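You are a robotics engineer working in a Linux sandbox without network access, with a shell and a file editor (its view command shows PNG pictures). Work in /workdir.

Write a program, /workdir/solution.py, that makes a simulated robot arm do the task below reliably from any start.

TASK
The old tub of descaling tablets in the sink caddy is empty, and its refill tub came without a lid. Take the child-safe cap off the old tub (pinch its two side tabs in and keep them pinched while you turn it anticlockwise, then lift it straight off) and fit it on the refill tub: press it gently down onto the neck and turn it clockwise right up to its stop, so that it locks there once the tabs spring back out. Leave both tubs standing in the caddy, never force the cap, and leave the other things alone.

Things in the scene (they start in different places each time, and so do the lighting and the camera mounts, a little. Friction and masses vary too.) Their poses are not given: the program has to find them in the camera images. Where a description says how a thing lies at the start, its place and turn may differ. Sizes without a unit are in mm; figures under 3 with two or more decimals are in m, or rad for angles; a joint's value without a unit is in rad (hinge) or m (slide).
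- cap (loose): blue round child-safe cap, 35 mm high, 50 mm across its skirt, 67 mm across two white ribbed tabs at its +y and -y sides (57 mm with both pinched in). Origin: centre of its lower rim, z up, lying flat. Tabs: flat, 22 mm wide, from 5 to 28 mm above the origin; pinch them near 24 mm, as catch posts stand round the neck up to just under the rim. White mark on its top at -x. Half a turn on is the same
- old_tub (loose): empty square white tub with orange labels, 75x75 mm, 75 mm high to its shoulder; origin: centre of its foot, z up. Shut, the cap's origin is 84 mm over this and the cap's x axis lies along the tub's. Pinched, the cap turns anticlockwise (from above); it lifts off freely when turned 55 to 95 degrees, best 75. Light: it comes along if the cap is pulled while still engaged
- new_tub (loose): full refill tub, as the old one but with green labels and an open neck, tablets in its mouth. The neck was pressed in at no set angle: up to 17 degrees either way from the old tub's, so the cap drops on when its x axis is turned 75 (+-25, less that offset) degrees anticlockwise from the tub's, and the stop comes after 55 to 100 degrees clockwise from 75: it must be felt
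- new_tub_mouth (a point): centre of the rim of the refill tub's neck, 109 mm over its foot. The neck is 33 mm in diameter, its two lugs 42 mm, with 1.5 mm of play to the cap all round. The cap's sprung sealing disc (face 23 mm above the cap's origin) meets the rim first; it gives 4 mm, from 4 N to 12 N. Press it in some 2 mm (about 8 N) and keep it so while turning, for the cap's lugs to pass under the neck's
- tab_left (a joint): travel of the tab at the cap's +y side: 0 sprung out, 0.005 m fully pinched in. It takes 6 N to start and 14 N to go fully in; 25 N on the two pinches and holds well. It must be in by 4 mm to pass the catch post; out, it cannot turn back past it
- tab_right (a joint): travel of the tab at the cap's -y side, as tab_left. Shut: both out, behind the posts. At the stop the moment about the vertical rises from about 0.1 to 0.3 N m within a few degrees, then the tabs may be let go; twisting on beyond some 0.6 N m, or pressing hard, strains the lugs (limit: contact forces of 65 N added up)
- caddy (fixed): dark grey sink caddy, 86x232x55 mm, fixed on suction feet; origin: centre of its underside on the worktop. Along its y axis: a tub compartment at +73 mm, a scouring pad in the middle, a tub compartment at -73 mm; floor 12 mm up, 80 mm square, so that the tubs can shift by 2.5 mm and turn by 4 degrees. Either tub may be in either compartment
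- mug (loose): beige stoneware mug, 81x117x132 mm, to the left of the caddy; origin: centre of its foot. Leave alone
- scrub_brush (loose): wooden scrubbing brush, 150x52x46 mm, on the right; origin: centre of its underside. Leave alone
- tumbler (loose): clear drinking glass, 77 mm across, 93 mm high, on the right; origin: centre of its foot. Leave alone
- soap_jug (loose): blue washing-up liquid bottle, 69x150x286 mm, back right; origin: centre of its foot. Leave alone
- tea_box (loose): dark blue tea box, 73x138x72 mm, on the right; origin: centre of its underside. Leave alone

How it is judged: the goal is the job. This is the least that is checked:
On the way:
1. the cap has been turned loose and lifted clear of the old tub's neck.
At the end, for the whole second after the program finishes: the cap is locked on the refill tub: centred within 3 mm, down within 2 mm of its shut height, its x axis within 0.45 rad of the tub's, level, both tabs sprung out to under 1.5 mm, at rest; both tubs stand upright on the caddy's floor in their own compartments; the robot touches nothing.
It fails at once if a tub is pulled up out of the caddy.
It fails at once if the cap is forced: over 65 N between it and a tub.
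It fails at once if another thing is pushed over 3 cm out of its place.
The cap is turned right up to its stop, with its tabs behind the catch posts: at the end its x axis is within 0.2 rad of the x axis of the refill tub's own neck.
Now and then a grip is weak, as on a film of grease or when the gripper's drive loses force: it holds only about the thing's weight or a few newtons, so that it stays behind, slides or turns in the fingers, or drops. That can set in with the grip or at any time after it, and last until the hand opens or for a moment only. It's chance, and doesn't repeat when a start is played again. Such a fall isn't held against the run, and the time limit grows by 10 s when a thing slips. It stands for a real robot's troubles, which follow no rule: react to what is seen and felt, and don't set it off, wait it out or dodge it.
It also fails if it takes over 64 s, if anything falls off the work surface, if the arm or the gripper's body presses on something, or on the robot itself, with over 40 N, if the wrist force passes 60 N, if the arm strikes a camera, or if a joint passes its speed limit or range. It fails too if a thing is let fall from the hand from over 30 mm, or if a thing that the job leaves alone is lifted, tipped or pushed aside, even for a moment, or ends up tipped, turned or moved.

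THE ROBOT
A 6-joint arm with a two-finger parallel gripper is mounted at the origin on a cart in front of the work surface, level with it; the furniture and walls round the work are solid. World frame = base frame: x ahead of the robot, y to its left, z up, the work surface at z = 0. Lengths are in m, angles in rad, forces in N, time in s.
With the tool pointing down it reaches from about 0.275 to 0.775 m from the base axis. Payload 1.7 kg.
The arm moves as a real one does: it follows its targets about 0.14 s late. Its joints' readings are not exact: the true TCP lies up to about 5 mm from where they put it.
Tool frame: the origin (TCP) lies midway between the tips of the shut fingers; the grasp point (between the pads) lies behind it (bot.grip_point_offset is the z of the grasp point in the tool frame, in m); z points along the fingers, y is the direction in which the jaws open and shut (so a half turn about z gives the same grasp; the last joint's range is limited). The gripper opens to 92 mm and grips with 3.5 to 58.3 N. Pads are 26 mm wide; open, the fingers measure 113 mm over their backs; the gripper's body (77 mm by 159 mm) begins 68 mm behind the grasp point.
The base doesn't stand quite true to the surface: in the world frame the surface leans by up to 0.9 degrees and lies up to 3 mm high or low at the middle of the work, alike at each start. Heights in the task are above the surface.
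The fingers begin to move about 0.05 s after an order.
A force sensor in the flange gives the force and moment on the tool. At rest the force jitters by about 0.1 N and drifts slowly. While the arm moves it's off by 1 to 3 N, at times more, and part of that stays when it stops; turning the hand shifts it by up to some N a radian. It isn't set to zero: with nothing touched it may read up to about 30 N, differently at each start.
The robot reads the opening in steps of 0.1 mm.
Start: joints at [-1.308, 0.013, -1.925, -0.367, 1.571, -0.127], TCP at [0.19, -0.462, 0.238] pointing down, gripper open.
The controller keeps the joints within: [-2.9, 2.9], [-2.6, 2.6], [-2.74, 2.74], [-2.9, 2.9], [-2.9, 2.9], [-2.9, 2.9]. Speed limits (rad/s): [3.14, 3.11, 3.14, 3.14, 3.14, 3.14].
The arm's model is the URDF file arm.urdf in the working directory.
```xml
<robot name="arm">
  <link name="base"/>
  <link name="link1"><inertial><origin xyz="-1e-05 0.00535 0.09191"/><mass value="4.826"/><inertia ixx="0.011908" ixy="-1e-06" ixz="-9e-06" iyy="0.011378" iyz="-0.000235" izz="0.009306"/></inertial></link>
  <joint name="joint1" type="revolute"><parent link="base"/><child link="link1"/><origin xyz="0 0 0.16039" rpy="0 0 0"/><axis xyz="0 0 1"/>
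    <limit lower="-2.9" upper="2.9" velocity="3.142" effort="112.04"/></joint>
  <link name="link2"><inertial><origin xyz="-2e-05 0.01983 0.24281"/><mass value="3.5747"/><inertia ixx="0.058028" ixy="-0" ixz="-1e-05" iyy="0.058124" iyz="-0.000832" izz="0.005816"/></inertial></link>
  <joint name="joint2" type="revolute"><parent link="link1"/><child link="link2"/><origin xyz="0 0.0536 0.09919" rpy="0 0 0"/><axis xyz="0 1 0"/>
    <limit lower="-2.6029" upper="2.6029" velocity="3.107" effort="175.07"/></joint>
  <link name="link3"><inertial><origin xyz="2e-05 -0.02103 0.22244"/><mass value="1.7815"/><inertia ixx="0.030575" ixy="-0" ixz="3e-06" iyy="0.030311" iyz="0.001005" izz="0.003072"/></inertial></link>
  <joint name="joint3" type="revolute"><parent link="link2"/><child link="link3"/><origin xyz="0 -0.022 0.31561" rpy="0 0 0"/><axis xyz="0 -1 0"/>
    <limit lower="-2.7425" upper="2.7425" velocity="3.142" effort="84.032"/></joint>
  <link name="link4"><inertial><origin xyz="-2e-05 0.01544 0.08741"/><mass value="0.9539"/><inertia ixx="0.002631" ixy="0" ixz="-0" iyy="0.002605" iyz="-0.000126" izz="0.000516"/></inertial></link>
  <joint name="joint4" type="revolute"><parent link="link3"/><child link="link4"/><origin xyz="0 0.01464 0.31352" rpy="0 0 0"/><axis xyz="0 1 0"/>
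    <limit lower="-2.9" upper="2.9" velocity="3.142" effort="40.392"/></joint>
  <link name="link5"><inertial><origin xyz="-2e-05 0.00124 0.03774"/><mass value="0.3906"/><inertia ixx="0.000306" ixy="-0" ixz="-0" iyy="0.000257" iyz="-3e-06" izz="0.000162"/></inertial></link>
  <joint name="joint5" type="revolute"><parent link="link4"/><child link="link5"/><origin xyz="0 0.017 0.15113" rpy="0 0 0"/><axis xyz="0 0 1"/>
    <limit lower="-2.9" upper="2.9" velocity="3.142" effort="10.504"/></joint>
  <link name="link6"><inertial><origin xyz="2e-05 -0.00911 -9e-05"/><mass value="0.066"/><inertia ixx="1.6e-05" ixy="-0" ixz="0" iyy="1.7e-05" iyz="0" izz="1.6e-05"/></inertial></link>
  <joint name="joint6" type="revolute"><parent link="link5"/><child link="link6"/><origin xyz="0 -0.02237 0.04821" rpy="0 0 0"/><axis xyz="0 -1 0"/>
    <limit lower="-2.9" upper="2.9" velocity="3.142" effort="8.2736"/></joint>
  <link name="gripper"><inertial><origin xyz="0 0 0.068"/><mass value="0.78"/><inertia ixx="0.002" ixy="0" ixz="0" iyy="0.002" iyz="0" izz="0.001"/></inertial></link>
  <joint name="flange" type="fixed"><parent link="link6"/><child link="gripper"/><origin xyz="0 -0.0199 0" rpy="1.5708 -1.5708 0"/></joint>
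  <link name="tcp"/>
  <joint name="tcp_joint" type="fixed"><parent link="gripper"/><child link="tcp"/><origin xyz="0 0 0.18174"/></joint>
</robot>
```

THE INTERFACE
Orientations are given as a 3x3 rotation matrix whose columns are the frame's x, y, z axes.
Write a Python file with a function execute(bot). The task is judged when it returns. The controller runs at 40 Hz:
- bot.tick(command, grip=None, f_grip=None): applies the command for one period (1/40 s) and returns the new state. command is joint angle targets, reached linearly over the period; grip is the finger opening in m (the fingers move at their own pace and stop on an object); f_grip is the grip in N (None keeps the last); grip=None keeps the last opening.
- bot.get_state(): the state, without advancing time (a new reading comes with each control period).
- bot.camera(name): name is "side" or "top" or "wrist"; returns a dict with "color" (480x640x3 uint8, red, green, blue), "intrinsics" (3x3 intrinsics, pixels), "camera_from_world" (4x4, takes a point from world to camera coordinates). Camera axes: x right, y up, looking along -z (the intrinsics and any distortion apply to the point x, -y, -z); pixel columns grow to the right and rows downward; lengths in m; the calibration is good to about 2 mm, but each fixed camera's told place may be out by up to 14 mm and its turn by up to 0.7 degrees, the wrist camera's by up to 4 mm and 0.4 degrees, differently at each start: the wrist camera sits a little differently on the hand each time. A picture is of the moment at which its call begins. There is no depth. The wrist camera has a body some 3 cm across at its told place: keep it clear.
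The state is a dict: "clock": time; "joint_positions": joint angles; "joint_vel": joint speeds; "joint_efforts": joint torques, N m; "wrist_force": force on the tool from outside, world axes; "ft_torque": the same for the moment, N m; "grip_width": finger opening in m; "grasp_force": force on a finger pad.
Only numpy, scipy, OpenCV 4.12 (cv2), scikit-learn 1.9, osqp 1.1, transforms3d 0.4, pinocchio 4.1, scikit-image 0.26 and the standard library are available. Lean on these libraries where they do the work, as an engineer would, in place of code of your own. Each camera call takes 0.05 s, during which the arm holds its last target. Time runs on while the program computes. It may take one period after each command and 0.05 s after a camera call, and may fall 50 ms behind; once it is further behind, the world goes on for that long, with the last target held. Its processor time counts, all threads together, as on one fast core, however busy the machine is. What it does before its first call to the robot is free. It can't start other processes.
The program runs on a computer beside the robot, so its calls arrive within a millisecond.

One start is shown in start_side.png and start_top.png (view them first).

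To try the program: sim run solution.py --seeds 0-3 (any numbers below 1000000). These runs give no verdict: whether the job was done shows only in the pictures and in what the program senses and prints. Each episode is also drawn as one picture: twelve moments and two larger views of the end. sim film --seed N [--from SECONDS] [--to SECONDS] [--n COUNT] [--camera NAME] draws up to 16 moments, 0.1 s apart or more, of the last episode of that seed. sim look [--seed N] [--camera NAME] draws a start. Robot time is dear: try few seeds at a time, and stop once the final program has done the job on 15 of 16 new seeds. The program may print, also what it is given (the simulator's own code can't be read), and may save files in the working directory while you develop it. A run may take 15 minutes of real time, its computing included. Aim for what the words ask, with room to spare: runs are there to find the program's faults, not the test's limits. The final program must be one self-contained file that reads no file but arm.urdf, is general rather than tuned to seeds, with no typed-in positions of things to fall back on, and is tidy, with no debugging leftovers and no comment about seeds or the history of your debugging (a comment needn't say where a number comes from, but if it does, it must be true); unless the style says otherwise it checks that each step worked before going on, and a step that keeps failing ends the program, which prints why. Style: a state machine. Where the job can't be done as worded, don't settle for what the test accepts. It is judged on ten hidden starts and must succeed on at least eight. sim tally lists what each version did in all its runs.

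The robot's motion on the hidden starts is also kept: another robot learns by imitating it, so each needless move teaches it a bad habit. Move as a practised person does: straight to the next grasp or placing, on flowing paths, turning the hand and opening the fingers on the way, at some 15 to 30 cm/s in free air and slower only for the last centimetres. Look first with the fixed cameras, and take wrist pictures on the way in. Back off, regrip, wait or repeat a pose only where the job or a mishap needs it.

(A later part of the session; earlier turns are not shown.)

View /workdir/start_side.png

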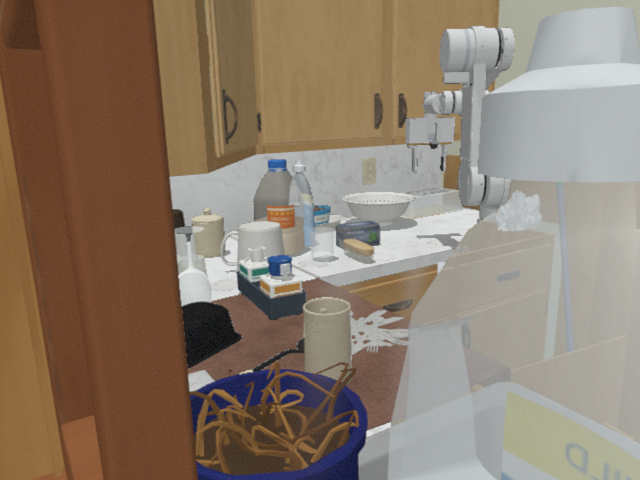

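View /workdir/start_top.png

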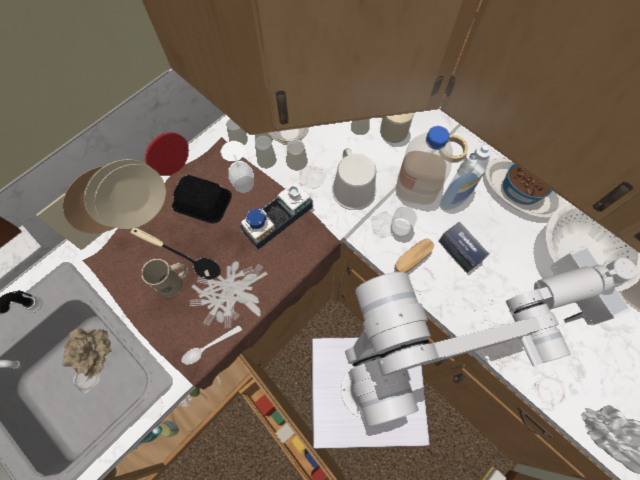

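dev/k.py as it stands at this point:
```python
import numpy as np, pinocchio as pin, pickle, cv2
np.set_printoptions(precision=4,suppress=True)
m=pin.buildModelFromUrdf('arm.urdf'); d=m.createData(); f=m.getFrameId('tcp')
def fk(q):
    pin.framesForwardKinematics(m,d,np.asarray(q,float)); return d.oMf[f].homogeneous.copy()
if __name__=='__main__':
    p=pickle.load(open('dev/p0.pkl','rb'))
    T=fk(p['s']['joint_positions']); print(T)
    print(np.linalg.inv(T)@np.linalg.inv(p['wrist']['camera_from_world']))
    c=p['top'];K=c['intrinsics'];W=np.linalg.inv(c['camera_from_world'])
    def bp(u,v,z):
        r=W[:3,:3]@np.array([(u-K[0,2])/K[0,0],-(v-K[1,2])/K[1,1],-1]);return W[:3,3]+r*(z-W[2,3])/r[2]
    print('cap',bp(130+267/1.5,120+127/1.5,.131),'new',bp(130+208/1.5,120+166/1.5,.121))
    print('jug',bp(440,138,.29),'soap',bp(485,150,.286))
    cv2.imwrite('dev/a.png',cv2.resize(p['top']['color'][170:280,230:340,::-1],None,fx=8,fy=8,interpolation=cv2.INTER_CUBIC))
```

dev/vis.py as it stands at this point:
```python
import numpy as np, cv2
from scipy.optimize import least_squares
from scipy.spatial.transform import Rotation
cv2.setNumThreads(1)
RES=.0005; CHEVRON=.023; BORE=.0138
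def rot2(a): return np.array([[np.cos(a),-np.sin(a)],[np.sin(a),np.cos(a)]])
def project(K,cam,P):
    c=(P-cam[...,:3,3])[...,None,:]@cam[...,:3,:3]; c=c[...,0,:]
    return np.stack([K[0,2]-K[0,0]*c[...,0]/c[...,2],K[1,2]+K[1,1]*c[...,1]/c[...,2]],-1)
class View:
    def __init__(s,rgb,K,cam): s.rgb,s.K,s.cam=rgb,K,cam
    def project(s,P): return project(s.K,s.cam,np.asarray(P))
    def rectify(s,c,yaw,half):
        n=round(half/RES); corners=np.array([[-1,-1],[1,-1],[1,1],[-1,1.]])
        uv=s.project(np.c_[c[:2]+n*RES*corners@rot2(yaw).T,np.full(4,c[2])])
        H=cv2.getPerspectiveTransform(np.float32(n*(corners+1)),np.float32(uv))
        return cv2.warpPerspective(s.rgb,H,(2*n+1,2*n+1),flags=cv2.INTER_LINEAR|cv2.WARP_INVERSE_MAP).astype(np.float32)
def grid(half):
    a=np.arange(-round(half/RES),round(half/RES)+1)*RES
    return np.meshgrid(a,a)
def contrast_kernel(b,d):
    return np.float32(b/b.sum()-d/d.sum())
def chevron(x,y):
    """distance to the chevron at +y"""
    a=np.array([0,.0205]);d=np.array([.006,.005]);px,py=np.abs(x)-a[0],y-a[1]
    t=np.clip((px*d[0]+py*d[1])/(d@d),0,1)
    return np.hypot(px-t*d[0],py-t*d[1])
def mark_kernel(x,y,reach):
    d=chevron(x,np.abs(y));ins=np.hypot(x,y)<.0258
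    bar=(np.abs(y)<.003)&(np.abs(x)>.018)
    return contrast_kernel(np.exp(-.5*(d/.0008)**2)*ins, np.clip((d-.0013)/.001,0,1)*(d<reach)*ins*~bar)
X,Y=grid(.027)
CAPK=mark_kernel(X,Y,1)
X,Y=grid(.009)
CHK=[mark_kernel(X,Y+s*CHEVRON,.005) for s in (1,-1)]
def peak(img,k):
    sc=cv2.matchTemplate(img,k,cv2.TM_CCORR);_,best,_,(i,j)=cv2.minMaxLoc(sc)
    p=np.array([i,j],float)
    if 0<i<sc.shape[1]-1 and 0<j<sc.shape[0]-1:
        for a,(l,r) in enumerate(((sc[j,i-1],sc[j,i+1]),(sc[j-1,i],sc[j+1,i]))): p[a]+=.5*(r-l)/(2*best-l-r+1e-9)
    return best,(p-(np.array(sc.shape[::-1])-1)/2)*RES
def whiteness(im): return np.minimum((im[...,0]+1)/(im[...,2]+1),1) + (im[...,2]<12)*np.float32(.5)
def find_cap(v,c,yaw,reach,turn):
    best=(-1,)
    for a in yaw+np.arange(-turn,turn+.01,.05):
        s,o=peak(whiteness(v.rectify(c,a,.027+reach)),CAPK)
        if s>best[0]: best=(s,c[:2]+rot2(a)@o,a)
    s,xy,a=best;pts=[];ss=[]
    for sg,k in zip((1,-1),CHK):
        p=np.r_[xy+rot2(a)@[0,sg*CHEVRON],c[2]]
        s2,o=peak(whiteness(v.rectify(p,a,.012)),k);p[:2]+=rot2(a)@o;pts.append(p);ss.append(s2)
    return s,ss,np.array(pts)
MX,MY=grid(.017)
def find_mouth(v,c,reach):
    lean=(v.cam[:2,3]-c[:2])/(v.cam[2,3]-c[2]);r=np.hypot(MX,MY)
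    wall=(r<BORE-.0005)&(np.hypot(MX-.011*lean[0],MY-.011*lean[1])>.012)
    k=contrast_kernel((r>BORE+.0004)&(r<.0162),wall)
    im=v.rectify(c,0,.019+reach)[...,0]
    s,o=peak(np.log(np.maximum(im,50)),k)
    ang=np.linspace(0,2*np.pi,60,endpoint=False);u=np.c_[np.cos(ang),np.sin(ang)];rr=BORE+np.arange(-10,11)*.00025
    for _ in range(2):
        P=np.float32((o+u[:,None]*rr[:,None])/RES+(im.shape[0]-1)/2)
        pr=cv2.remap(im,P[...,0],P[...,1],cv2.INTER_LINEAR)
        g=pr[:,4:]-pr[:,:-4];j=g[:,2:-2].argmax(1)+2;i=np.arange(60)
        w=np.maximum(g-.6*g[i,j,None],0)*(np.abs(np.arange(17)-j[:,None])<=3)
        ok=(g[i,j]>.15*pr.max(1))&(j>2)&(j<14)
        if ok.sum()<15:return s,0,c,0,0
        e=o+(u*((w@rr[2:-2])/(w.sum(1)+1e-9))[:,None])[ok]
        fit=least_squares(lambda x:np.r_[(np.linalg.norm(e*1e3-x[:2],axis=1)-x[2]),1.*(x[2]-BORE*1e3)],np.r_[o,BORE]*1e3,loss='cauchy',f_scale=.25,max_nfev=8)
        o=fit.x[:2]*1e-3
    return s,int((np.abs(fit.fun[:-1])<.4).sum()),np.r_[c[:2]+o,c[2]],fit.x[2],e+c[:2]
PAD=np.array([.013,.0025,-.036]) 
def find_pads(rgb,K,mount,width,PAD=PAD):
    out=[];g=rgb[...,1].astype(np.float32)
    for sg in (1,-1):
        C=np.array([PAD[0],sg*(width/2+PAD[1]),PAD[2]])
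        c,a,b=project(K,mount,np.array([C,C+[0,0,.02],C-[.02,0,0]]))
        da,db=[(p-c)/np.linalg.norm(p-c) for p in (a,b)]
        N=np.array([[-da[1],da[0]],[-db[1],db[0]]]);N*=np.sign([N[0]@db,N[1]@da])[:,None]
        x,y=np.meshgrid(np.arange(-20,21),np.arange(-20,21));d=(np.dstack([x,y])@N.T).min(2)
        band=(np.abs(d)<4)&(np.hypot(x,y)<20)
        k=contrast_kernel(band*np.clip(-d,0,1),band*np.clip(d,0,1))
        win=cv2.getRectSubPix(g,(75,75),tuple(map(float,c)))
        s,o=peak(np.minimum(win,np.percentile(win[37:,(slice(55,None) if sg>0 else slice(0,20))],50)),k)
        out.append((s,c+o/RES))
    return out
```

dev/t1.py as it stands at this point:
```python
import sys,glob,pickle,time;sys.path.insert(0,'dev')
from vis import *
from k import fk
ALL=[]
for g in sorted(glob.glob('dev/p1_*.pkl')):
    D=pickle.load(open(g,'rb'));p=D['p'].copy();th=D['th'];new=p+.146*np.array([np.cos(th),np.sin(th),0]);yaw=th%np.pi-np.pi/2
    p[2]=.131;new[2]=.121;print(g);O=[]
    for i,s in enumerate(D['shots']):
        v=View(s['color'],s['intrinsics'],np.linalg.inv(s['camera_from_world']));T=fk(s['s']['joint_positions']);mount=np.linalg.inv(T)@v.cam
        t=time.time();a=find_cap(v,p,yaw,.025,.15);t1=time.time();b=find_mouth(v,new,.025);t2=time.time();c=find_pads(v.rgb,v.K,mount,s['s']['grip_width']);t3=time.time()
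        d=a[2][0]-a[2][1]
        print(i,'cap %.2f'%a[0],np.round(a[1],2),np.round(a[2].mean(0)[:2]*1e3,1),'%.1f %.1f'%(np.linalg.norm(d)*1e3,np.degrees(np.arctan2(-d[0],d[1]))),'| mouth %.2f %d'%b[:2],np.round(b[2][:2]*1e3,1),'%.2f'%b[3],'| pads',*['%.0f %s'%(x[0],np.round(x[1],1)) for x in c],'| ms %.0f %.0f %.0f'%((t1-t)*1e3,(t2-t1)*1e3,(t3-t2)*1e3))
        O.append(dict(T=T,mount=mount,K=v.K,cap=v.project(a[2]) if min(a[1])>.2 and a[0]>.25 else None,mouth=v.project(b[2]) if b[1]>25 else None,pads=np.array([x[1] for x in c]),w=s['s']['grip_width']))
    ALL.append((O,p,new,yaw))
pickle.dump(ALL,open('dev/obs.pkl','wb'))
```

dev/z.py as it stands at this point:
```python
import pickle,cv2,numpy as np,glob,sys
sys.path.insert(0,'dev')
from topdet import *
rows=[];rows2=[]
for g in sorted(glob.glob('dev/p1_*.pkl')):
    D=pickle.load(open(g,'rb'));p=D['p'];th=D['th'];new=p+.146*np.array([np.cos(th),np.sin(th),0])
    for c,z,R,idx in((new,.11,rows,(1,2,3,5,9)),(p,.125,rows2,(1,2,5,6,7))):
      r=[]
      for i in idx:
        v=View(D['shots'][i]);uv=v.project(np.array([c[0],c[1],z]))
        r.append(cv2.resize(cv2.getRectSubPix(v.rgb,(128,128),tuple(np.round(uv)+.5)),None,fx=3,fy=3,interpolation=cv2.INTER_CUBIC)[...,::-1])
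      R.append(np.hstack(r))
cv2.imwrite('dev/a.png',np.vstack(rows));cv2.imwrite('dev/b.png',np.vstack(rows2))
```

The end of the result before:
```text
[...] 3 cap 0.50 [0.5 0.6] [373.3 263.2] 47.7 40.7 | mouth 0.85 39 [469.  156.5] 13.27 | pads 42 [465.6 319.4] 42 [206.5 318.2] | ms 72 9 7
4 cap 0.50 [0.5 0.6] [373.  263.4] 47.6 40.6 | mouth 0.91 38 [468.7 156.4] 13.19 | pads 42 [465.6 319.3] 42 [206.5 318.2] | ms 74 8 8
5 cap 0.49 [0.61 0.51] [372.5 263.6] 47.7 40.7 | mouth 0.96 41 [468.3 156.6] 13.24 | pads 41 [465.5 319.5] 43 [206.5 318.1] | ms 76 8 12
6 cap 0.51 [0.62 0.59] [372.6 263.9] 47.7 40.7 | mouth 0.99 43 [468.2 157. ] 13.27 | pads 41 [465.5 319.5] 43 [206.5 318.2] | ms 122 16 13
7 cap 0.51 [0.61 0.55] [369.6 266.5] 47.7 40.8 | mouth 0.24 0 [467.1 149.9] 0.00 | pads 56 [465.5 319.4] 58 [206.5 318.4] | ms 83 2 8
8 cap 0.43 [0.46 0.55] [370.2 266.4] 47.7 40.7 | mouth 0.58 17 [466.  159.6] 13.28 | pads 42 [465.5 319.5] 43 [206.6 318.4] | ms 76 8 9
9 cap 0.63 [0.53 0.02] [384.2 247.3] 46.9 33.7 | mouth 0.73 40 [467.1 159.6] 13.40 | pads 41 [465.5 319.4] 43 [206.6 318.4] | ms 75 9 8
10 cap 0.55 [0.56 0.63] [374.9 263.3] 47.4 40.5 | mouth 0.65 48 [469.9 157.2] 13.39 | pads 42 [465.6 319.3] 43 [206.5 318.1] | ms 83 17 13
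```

```bash
cd /workdir; python - <<'E'
s=open('dev/vis.py').read()
s=s.replace("def rectify(s,c,yaw,half):","def rectify(s,c,yaw,half,RES=RES):").replace("def grid(half):","def grid(half,RES=RES):").replace("def peak(img,k):","def peak(img,k,RES=RES):")
s=s.replace("a=np.array([0,.0205])","a=np.array([0,.0212])").replace("CHEVRON=.023","CHEVRON=.0237").replace("ins=np.hypot(x,y)<.0258","ins=np.hypot(x,y)<.0262").replace("BORE=.0138","BORE=.0135")
s=s.replace("X,Y=grid(.027)\nCAPK=mark_kernel(X,Y,1)","X,Y=grid(.027,.001)\nCAPK=mark_kernel(X,Y,1);CAPK[CAPK<0]*=3")
s=s.replace("s,o=peak(whiteness(v.rectify(c,a,.027+reach)),CAPK)","s,o=peak(whiteness(v.rectify(c,a,.027+reach,.001)),CAPK,.001)").replace("best=(-1,)","best=(-9,)").replace("turn+.01,.05","turn+.01,.07")
s=s.replace("PAD=np.array([.013,.0025,-.036])","PAD=np.array([.010,.0025,-.050])")
open('dev/vis.py','w').write(s)
E
sed -i 's/.025,.15)/.025,.14)/; s/min(a\[1\])>.2 and a\[0\]>.25/min(a[1])>.4 and a[0]>-.5/; s/b\[1\]>25/b[1]>28/' dev/t1.py; python dev/t1.py
```

```text
dev/p1_120.pkl
0 cap -0.12 [0.01 0.46] [552.  166.3] 46.7 29.9 | mouth 0.00 0 [496.4 301.8] 0.00 | pads 53 [468.3 334.7] 54 [206.  334.6] | ms 43 5 11
1 cap -0.15 [0.5  0.51] [555.5 179.9] 48.6 34.0 | mouth 0.67 45 [474.9 302.1] 13.47 | pads 59 [468.2 334.6] 60 [206.  334.6] | ms 39 19 13
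2 cap -0.04 [0.52 0.53] [555.7 178.9] 48.5 34.2 | mouth 0.69 55 [475.2 301.2] 13.47 | pads 60 [468.3 334.7] 61 [205.9 334.5] | ms 44 12 10
3 cap 0.15 [0.54 0.55] [555.8 178.3] 48.3 34.2 | mouth 0.62 51 [475.5 300.7] 13.45 | pads 62 [468.3 334.7] 63 [206.  334.5] | ms 32 8 9
4 cap 0.15 [0.56 0.55] [555.9 178.4] 48.4 34.2 | mouth 0.64 49 [475.4 300.8] 13.47 | pads 60 [468.3 334.6] 61 [206.  334.6] | ms 37 10 9
5 cap 0.16 [0.57 0.58] [555.9 178.8] 48.5 34.0 | mouth 0.66 48 [475.3 301.3] 13.55 | pads 56 [468.3 334.7] 57 [205.9 334.4] | ms 34 8 10
6 cap 0.16 [0.59 0.59] [556.  178.8] 48.6 34.1 | mouth 0.67 48 [475.4 301.4] 13.61 | pads 57 [468.3 334.7] 59 [206.  334.5] | ms 34 11 10
7 cap 0.18 [0.6  0.59] [561. 179.] 48.6 34.2 | mouth 0.64 34 [480.6 301.3] 13.60 | pads 58 [468.2 334.8] 62 [206.1 334.7] | ms 31 10 9
8 cap 0.14 [0.59 0.56] [561.1 178.5] 48.7 34.2 | mouth 0.73 57 [480.4 301.1] 13.50 | pads 62 [468.2 334.8] 62 [205.9 334.9] | ms 31 8 9
9 cap -1.68 [0.27 0.  ] [558.  198.2] 41.4 35.3 | mouth 0.62 0 [496.4 301.8] 0.00 | pads 70 [468.3 334.7] 72 [205.8 335. ] | ms 30 2 8
10 cap 0.18 [0.6  0.62] [556.2 177.6] 48.6 34.2 | mouth 0.28 0 [496.4 301.8] 0.00 | pads 74 [468.2 334.7] 76 [205.9 334.5] | ms 33 3 10
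dev/p1_286.pkl
0 cap -2.95 [0. 0.] [499.5 261.2] 47.4 8.0 | mouth 0.97 44 [545.7 149.6] 13.54 | pads 38 [470.4 332.1] 38 [203.9 331.4] | ms 36 11 9
1 cap 0.26 [0.61 0.64] [515.5 293.7] 48.6 11.4 | mouth 0.92 55 [545.6 148.5] 13.44 | pads 43 [470.4 332.1] 42 [204.  331.5] | ms 35 9 8
2 cap 0.16 [0.58 0.59] [515.2 292.7] 48.6 11.3 | mouth 0.68 49 [545.4 147.5] 13.58 | pads 45 [470.4 332.1] 45 [203.9 331.5] | ms 34 10 9
3 cap 0.13 [0.58 0.58] [515.  292.1] 48.7 11.3 | mouth 0.74 40 [545.2 146.8] 13.62 | pads 49 [470.4 332.1] 48 [203.2 333. ] | ms 34 8 8
4 cap 0.13 [0.59 0.59] [515.  291.9] 48.7 11.3 | mouth 0.69 32 [545.1 146.4] 13.58 | pads 51 [470.5 332.1] 50 [204.  331.5] | ms 33 11 9
5 cap 0.14 [0.62 0.6 ] [515.  291.3] 48.9 11.5 | mouth 0.79 43 [545.2 145.5] 13.54 | pads 57 [470.4 332.1] 56 [204.  331.6] | ms 35 10 10
6 cap 0.12 [0.63 0.61] [514.8 291.4] 49.1 11.5 | mouth 0.80 43 [545.2 145.1] 13.63 | pads 57 [470.4 332.1] 56 [203.2 332.8] | ms 34 10 9
7 cap 0.19 [0.63 0.63] [518.7 291.4] 49.0 11.6 | mouth 0.35 0 [563.6 152.4] 0.00 | pads 57 [470.5 331.8] 56 [203.7 331.1] | ms 37 2 9
8 cap -0.05 [0.56 0.57] [518.6 292.2] 49.1 11.5 | mouth 0.55 25 [548.8 145.8] 13.71 | pads 52 [470.5 331.9] 51 [203.3 332.3] | ms 31 10 8
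9 cap -0.24 [0.59 0.04] [521.3 278.7] 43.0 15.8 | mouth 0.59 43 [548.6 147.9] 13.78 | pads 43 [470.5 331.8] 41 [203.4 332.4] | ms 34 12 13
10 cap 0.27 [0.65 0.67] [514.7 293.8] 48.9 11.3 | mouth 0.62 48 [545.1 147.8] 13.81 | pads 42 [470.4 332.2] 41 [204.  331.5] | ms 36 9 8
dev/p1_312.pkl
0 cap -2.47 [0.   0.17] [371.6 220.3] 43.7 50.6 | mouth 0.92 45 [468.9 151.2] 13.23 | pads 39 [465.6 319.8] 43 [206.3 319.1] | ms 31 8 8
1 cap 0.21 [0.56 0.61] [373.6 259.9] 47.5 40.8 | mouth 0.84 50 [469.1 153.5] 13.31 | pads 39 [465.6 319.6] 43 [206.2 319.1] | ms 34 12 9
2 cap 0.12 [0.54 0.62] [373.4 261.9] 47.6 40.6 | mouth 0.70 40 [469.2 155.2] 13.22 | pads 38 [465.6 319.7] 42 [206.2 318.9] | ms 37 11 10
3 cap 0.09 [0.52 0.6 ] [373.2 263.2] 47.7 40.6 | mouth 0.92 38 [469.  156.5] 13.26 | pads 38 [465.6 319.8] 43 [206.3 319.1] | ms 43 14 13
4 cap 0.09 [0.52 0.61] [373.  263.4] 47.7 40.6 | mouth 0.96 38 [468.8 156.5] 13.26 | pads 39 [465.6 319.6] 43 [206.2 319.2] | ms 42 14 12
5 cap 0.08 [0.62 0.51] [372.5 263.6] 47.8 40.7 | mouth 1.01 41 [468.3 156.5] 13.25 | pads 38 [465.6 319.7] 43 [206.2 319. ] | ms 45 17 11
6 cap 0.16 [0.64 0.6 ] [372.6 263.9] 47.8 40.7 | mouth 1.03 43 [468.2 157. ] 13.31 | pads 38 [465.6 319.8] 43 [206.3 319.1] | ms 47 13 13
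7 cap 0.09 [0.61 0.58] [369.6 266.5] 47.8 40.8 | mouth 0.24 0 [467.1 149.9] 0.00 | pads 52 [465.6 319.7] 58 [206.3 319.4] | ms 43 4 14
8 cap -0.11 [0.46 0.57] [370.2 266.3] 47.8 40.7 | mouth 0.59 17 [466.  159.5] 13.34 | pads 39 [465.6 319.7] 43 [206.3 319.3] | ms 45 18 13
9 cap -0.60 [0.56 0.01] [383.7 247.4] 45.9 27.4 | mouth 0.76 41 [467.1 159.7] 13.40 | pads 38 [465.6 319.7] 43 [206.4 319.3] | ms 47 15 11
10 cap 0.23 [0.59 0.64] [374.9 263.3] 47.4 40.5 | mouth 0.68 47 [469.9 157.2] 13.38 | pads 39 [465.6 319.7] 43 [206.3 319. ] | ms 43 13 11
```

```bash
cd /workdir; cat > dev/t2.py <<'E'
import sys,pickle;sys.path.insert(0,'dev')
from vis import *
np.set_printoptions(precision=2,suppress=True,linewidth=170)
ALL=pickle.load(open('dev/obs.pkl','rb'))
def res(x,pr=False):
    G=x[:5];r=[]
    for n,(O,p,new,yaw) in enumerate(ALL):
        y=x[5+13*n:18+13*n];D=np.eye(4);D[:3,:3]=Rotation.from_rotvec(y[3:6]*1e-3).as_matrix()
        cap=p+y[6:9]*1e-3;mo=new+y[9:12]*1e-3;a=yaw+y[12]*.01
        r+=[y[:3]/3,y[3:6]/4]
        if pr:print('mount',y[:6],'cap',cap*1e3,'mouth',mo*1e3,'dist',np.linalg.norm((cap-mo)[:2])*1e3)
        for i,o in enumerate(O):
            M=o['mount']@D;M[:3,3]+=y[:3]*1e-3;C=o['T']@M;rr={}
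            def pj(C,P):
                uv=project(o['K'],C,P);d=uv-o['K'][:2,2];return uv+d*G[4]*1e-2*(d**2).sum(-1,keepdims=True)/336**2
            if o['cap'] is not None: rr['cap']=(pj(C,cap+np.outer([1,-1],[-np.sin(a),np.cos(a),0])*G[3]*1e-3)-o['cap']).ravel()
            if o['mouth'] is not None: rr['m']=pj(C,mo)-o['mouth']
            if i==1: rr['p']=(pj(M,np.array([[G[0]*1e-3,s*(o['w']/2+G[1]*1e-3),G[2]*1e-3] for s in (1,-1)]))-o['pads']).ravel()
            if pr:print(' ',i,rr)
            r+=[v/.3 for v in rr.values()]
    return np.concatenate(r)
x=np.r_[10,2.5,-50,23.7,0,np.zeros(39)]
f=least_squares(res,x,loss='soft_l1');print(f.x[:5],np.sqrt(np.diag(np.linalg.inv(f.jac.T@f.jac)))[:18]);res(f.x,True)
E
python dev/t2.py
```

```text
[ 15.4    0.05 -55.45  24.11   0.07] [1.39 1.02 3.04 0.03 0.13 0.25 0.22 2.02 1.   0.94 0.64 0.08 0.09 2.02 0.17 0.15 2.05 0.22]
mount [ 2.21 -2.05  0.38  4.75 -1.51  2.11] cap [558.39 182.02 131.63] mouth [477.9  303.61 121.15] dist 145.82006774948132
  0 {}
  1 {'cap': array([ 0.02, -0.04, -0.17, -0.01]), 'm': array([-0.05, -0.11]), 'p': array([-0.09,  0.22,  0.03, -0.09])}
  2 {'cap': array([-0.03, -0.  , -0.17,  0.03]), 'm': array([-0.04,  0.06])}
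  3 {'cap': array([-0.06,  0.02,  0.08,  0.06]), 'm': array([0.02, 0.15])}
  4 {'cap': array([-0.03, -0.02,  0.11,  0.04]), 'm': array([0.02, 0.08])}
  5 {'cap': array([ 0.08,  0.06,  0.08, -0.14]), 'm': array([ 0.11, -0.  ])}
  6 {'cap': array([ 0.04,  0.08,  0.03, -0.06]), 'm': array([0.05, 0.01])}
  7 {'cap': array([-0.03, -0.02, -0.08,  0.04]), 'm': array([-0.05,  0.01])}
  8 {'cap': array([ 0.01, -0.12, -0.07,  0.04]), 'm': array([ 0.14, -0.16])}
  9 {}
  10 {'cap': array([ 0.04, -0.1 , -0.  , -0.02])}
mount [ 0.32 -1.52  1.77  4.39  1.92  2.73] cap [516.87 293.82 132.09] mouth [546.94 150.15 121.56] dist 146.78494116208313
  0 {'m': array([-0.05, -0.06])}
  1 {'cap': array([-0.12,  0.06, -0.06, -0.08]), 'm': array([0.01, 0.08]), 'p': array([-0.17,  0.12, -0.03, -0.03])}
  2 {'cap': array([-0.05,  0.04, -0.01, -0.07]), 'm': array([-0.04,  0.13])}
  3 {'cap': array([ 0.05,  0.09,  0.06, -0.03]), 'm': array([0.11, 0.08])}
  4 {'cap': array([-0.01,  0.07,  0.05, -0.03]), 'm': array([ 0.02, -0.03])}
  5 {'cap': array([-0.02, -0.04, -0.  ,  0.04]), 'm': array([-0.03, -0.04])}
  6 {'cap': array([ 0.06, -0.05,  0.07,  0.04]), 'm': array([-0.01, -0.07])}
  7 {'cap': array([ 0.09, -0.15, -0.09,  0.09])}
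  8 {'cap': array([ 0.03, -0.03, -0.09, -0.12])}
  9 {'m': array([ 0.09, -0.14])}
  10 {'cap': array([ 0.05,  0.09,  0.08, -0.06]), 'm': array([0.09, 0.1 ])}
mount [-2.46 -1.2  -2.07  3.04  3.1   7.65] cap [369.36 263.44 130.82] mouth [466.65 156.58 120.7 ] dist 144.51326926213932
  0 {'m': array([ 0.14, -0.01])}
  1 {'cap': array([-0.11, -0.08, -0.  , -0.09]), 'm': array([-0.22, -0.23]), 'p': array([ 0.19,  0.13, -0.08, -1.37])}
  2 {'cap': array([-0.08, -0.  , -0.  , -0.18]), 'm': array([-0.21, -0.1 ])}
  3 {'cap': array([0.02, 0.05, 0.03, 0.01]), 'm': array([0.09, 0.11])}
  4 {'cap': array([ 0.01,  0.04,  0.07, -0.02]), 'm': array([0.03, 0.03])}
  5 {'cap': array([-0.09, -0.03, -0.14,  0.01]), 'm': array([-0.05, -0.11])}
  6 {'cap': array([-0.1 , -0.01, -0.32,  0.13]), 'm': array([-0.02, -0.07])}
  7 {'cap': array([0.11, 0.04, 0.05, 0.02])}
  8 {'cap': array([ 0.09,  0.15,  0.03, -0.08])}
  9 {'m': array([-0.09,  0.02])}
  10 {'cap': array([0.21, 0.27, 0.09, 0.15]), 'm': array([0.08, 0.25])}
```

```bash
cd /workdir; python -c "import matplotlib; print(matplotlib.__version__)"; cat > dev/plot.py <<'E'
import numpy as np,cv2
def plot(t,panels,fn,W=1600,H=190,marks=()):
    ims=[];cols=[(0,0,220),(0,150,0),(220,0,0),(0,0,0)]
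    for name,Y in panels:
        Y=np.asarray(Y,float).reshape(len(t),-1);im=np.full((H,W,3),255,np.uint8);lo,hi=np.nanmin(Y),np.nanmax(Y)+1e-9
        X=lambda a:60+(a-t[0])/(t[-1]-t[0])*(W-70)
        for k in np.linspace(lo,hi,5):
            y=int(H-12-(k-lo)/(hi-lo)*(H-24));cv2.line(im,(60,y),(W,y),(225,)*3);cv2.putText(im,'%.4g'%k,(0,y+4),0,.38,(0,0,0))
        for k in np.arange(np.ceil(t[0]*2)/2,t[-1],.5):cv2.line(im,(int(X(k)),0),(int(X(k)),H),(225,)*3);cv2.putText(im,'%g'%k,(int(X(k)),H-1),0,.35,(90,)*3)
        for j in range(Y.shape[1]):cv2.polylines(im,[np.c_[X(t),H-12-(Y[:,j]-lo)/(hi-lo)*(H-24)].astype(np.int32)],False,cols[j%4],1,cv2.LINE_AA)
        cv2.putText(im,name,(70,14),0,.5,(0,0,0));ims.append(im)
    cv2.imwrite(fn,np.vstack(ims))
E
cat > dev/t3.py <<'E'
import sys,pickle,glob;sys.path.insert(0,'dev')
from plot import *;from k import fk
from vis import *
L=pickle.load(open('dev/p1_120.pkl','rb'))['log'];t=np.array([s['clock'] for _,s in L]);c=np.array([x for x,_ in L]);P=np.array([fk(s['joint_positions'])[:3,3] for _,s in L])
F=np.array([s['wrist_force'] for _,s in L]);M=np.array([s['ft_torque'] for _,s in L])
plot(t,[('speed cmd/act',np.c_[np.linalg.norm(np.gradient(c[:,:3],t,axis=0),axis=1),np.linalg.norm(np.gradient(P,t,axis=0),axis=1)]),('err mm',np.clip((P-c[:,:3])*1e3,-3,3)),('F',F-F[0]),('M',M-M[0]),('Mz',M[:,2]),('yaw',c[:,3])],'dev/a.png')
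R=[]
for g,mo in zip(sorted(glob.glob('dev/p1_*.pkl')),([.4754,.301],[.5452,.147],[.469,.1565])):
    D=pickle.load(open(g,'rb'));yaw=D['th']%np.pi-np.pi/2;r=[]
    for i in (1,2,3,5,6):
        s=D['shots'][i];v=View(s['color'],s['intrinsics'],np.linalg.inv(s['camera_from_world']))
        r.append(v.rectify(np.r_[mo,.087],yaw,.045,.00025)[...,::-1].astype(np.uint8))
    R.append(np.hstack(r))
cv2.imwrite('dev/b.png',np.vstack(R))
E
python dev/t3.py
sed -i 's/G=x\[:5\];r=\[\]/G=x[:5];r=[[(G[0]-13)*30,G[4]*100]]/' dev/t2.py; python dev/t2.py | grep -v '^ '
```

View /workdir/dev/a.png

View /workdir/dev/b.png

```text
[ 13.     1.8  -51.55  24.11   0.  ] [0.03 0.11 2.04 0.03 0.01 0.26 0.19 2.04 1.04 0.89 0.64 0.08 0.09 2.04 0.17 0.15 2.06 0.22]
mount [ 2.2  -2.28  0.38  4.54 -2.3   2.09] cap [558.34 182.02 131.74] mouth [477.85 303.57 121.18] dist 145.7835607157686
mount [ 0.27 -1.69  1.73  4.41  1.37  2.77] cap [516.83 293.83 132.16] mouth [546.91 150.16 121.68] dist 146.78746259472143
mount [-2.63 -1.41 -2.26  3.56  2.29  7.63] cap [369.33 263.39 131.02] mouth [466.62 156.56 120.98] dist 144.49339114683318
Traceback (most recent call last):
  File "<string>", line 1, in <module>
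    import matplotlib; print(matplotlib.__version__)
    ^^^^^^^^^^^^^^^^^
ModuleNotFoundError: No module named 'matplotlib'
```

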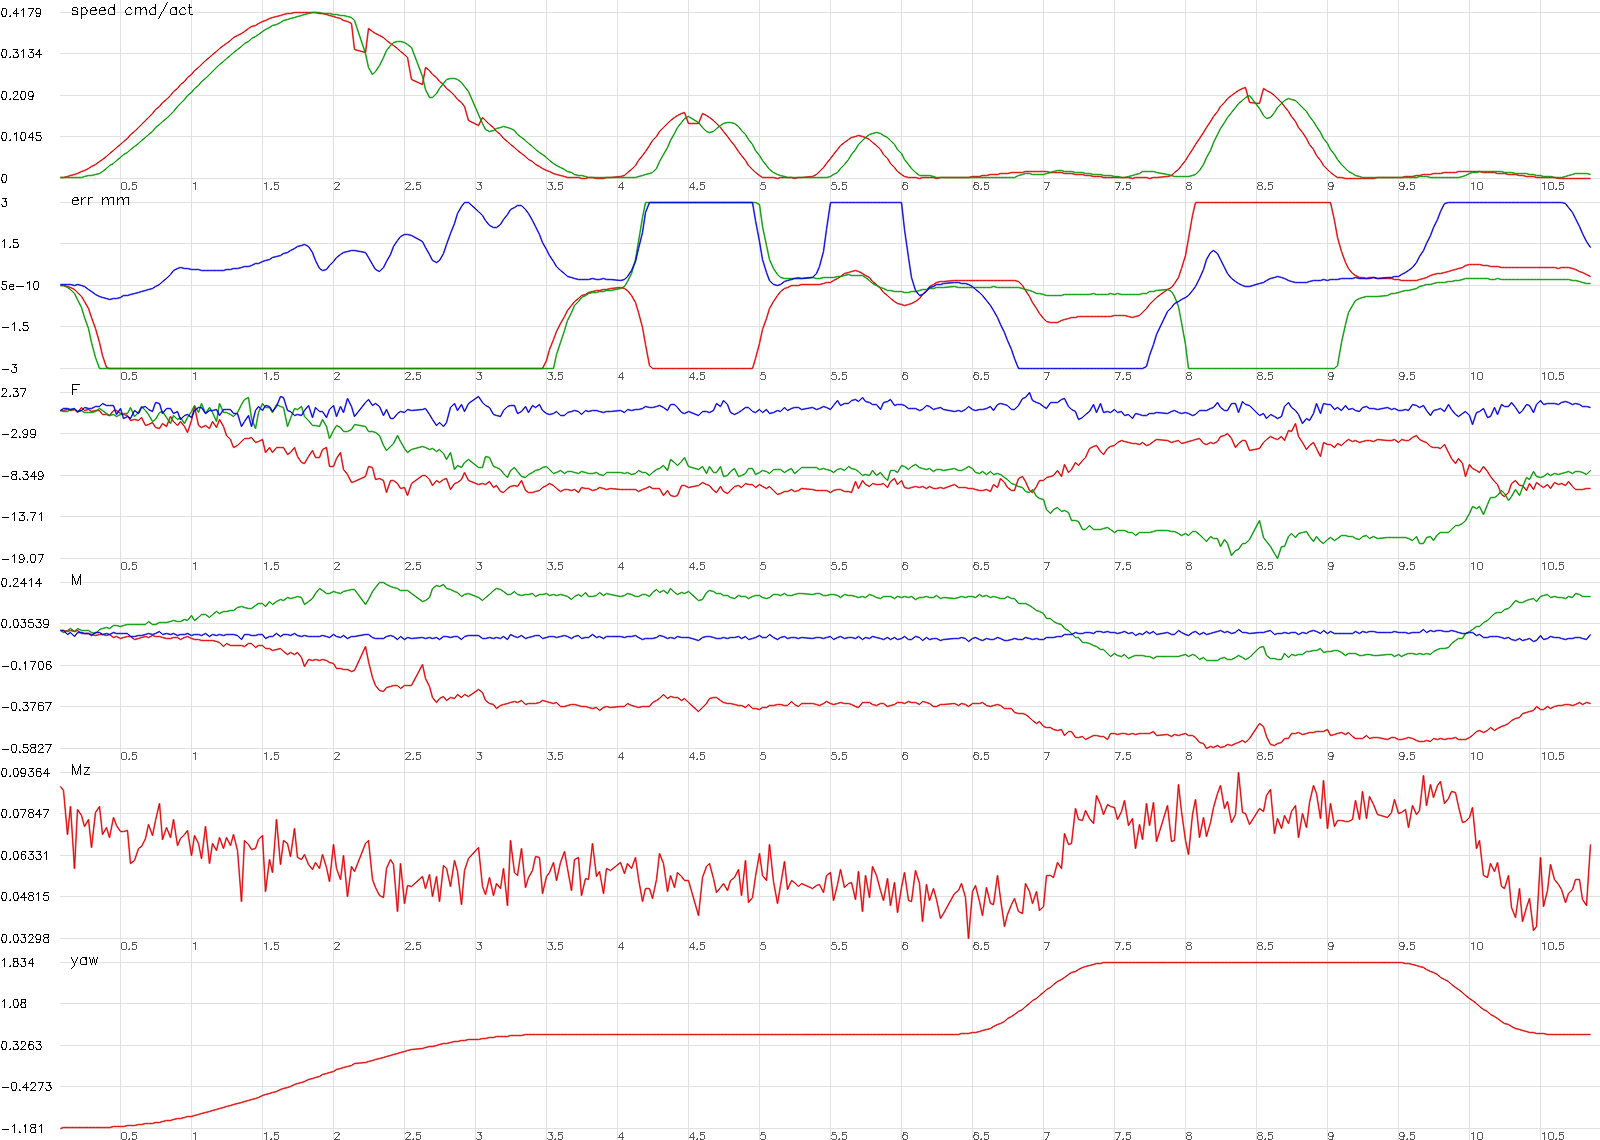

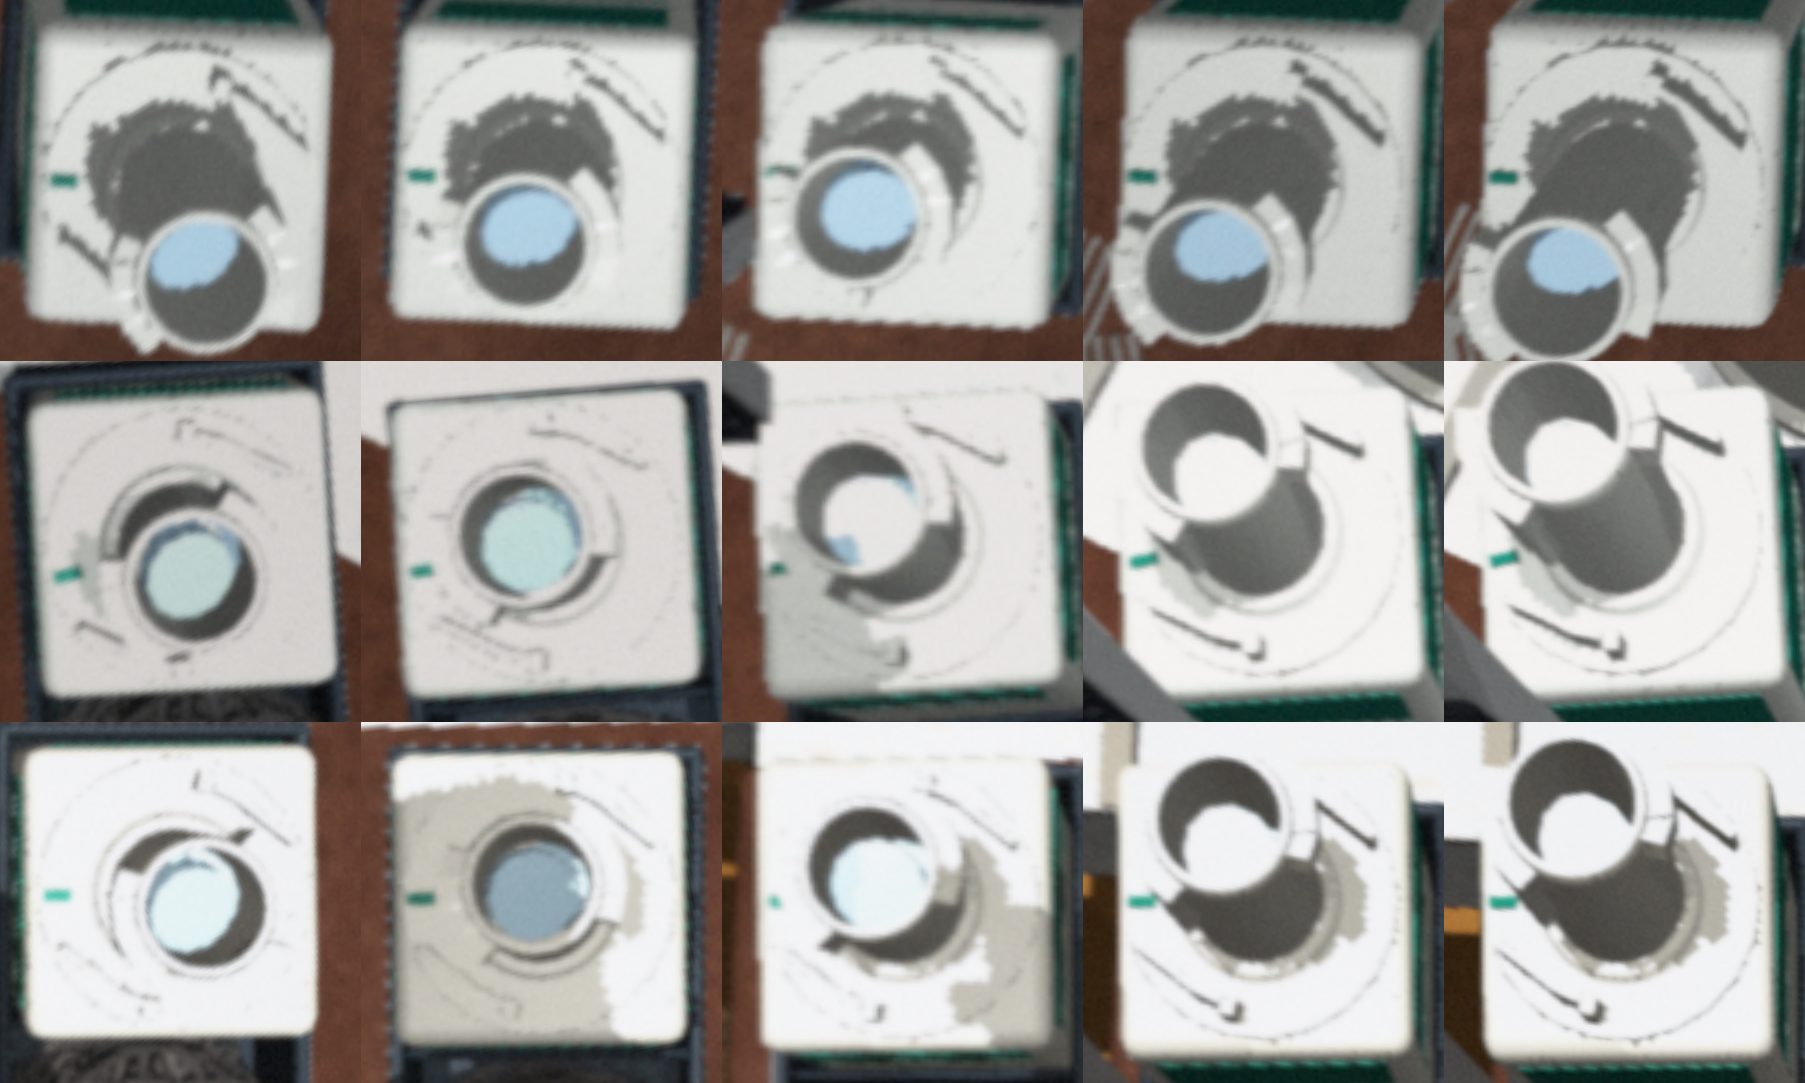

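```bash
cd /workdir; cat > dev/t4.py <<'E'
import sys,pickle,glob;sys.path.insert(0,'dev')
from plot import *
exec(open('dev/lib.py').read())
L=pickle.load(open('dev/p1_120.pkl','rb'))['log'];t=np.array([s['clock'] for _,s in L]);Q=np.array([s['joint_positions'] for _,s in L]);q=Q[0];C=[]
for x,_ in L:q=ik(x[:3],x[3],q);C.append(q)
C=np.array(C);k=t>3.3
E=np.array([s['joint_efforts']-pin.computeGeneralizedGravity(m,d,s['joint_positions']) for _,s in L])
D=np.array([np.interp(t-.11,t,C[:,j]) for j in range(6)]).T
plot(t[k],[('j%d err vs delayed cmd mrad, vel/30'%(j+1),np.c_[np.clip((D-Q)[k,j]*1e3,-12,12),np.clip(np.gradient(C[:,j],t)[k]*30,-5,5)]) for j in (0,1,2,3,5)]+[('eff 2,3,4',E[k,1:4])],'dev/a.png')
E
python dev/t4.py
```

View /workdir/dev/a.png

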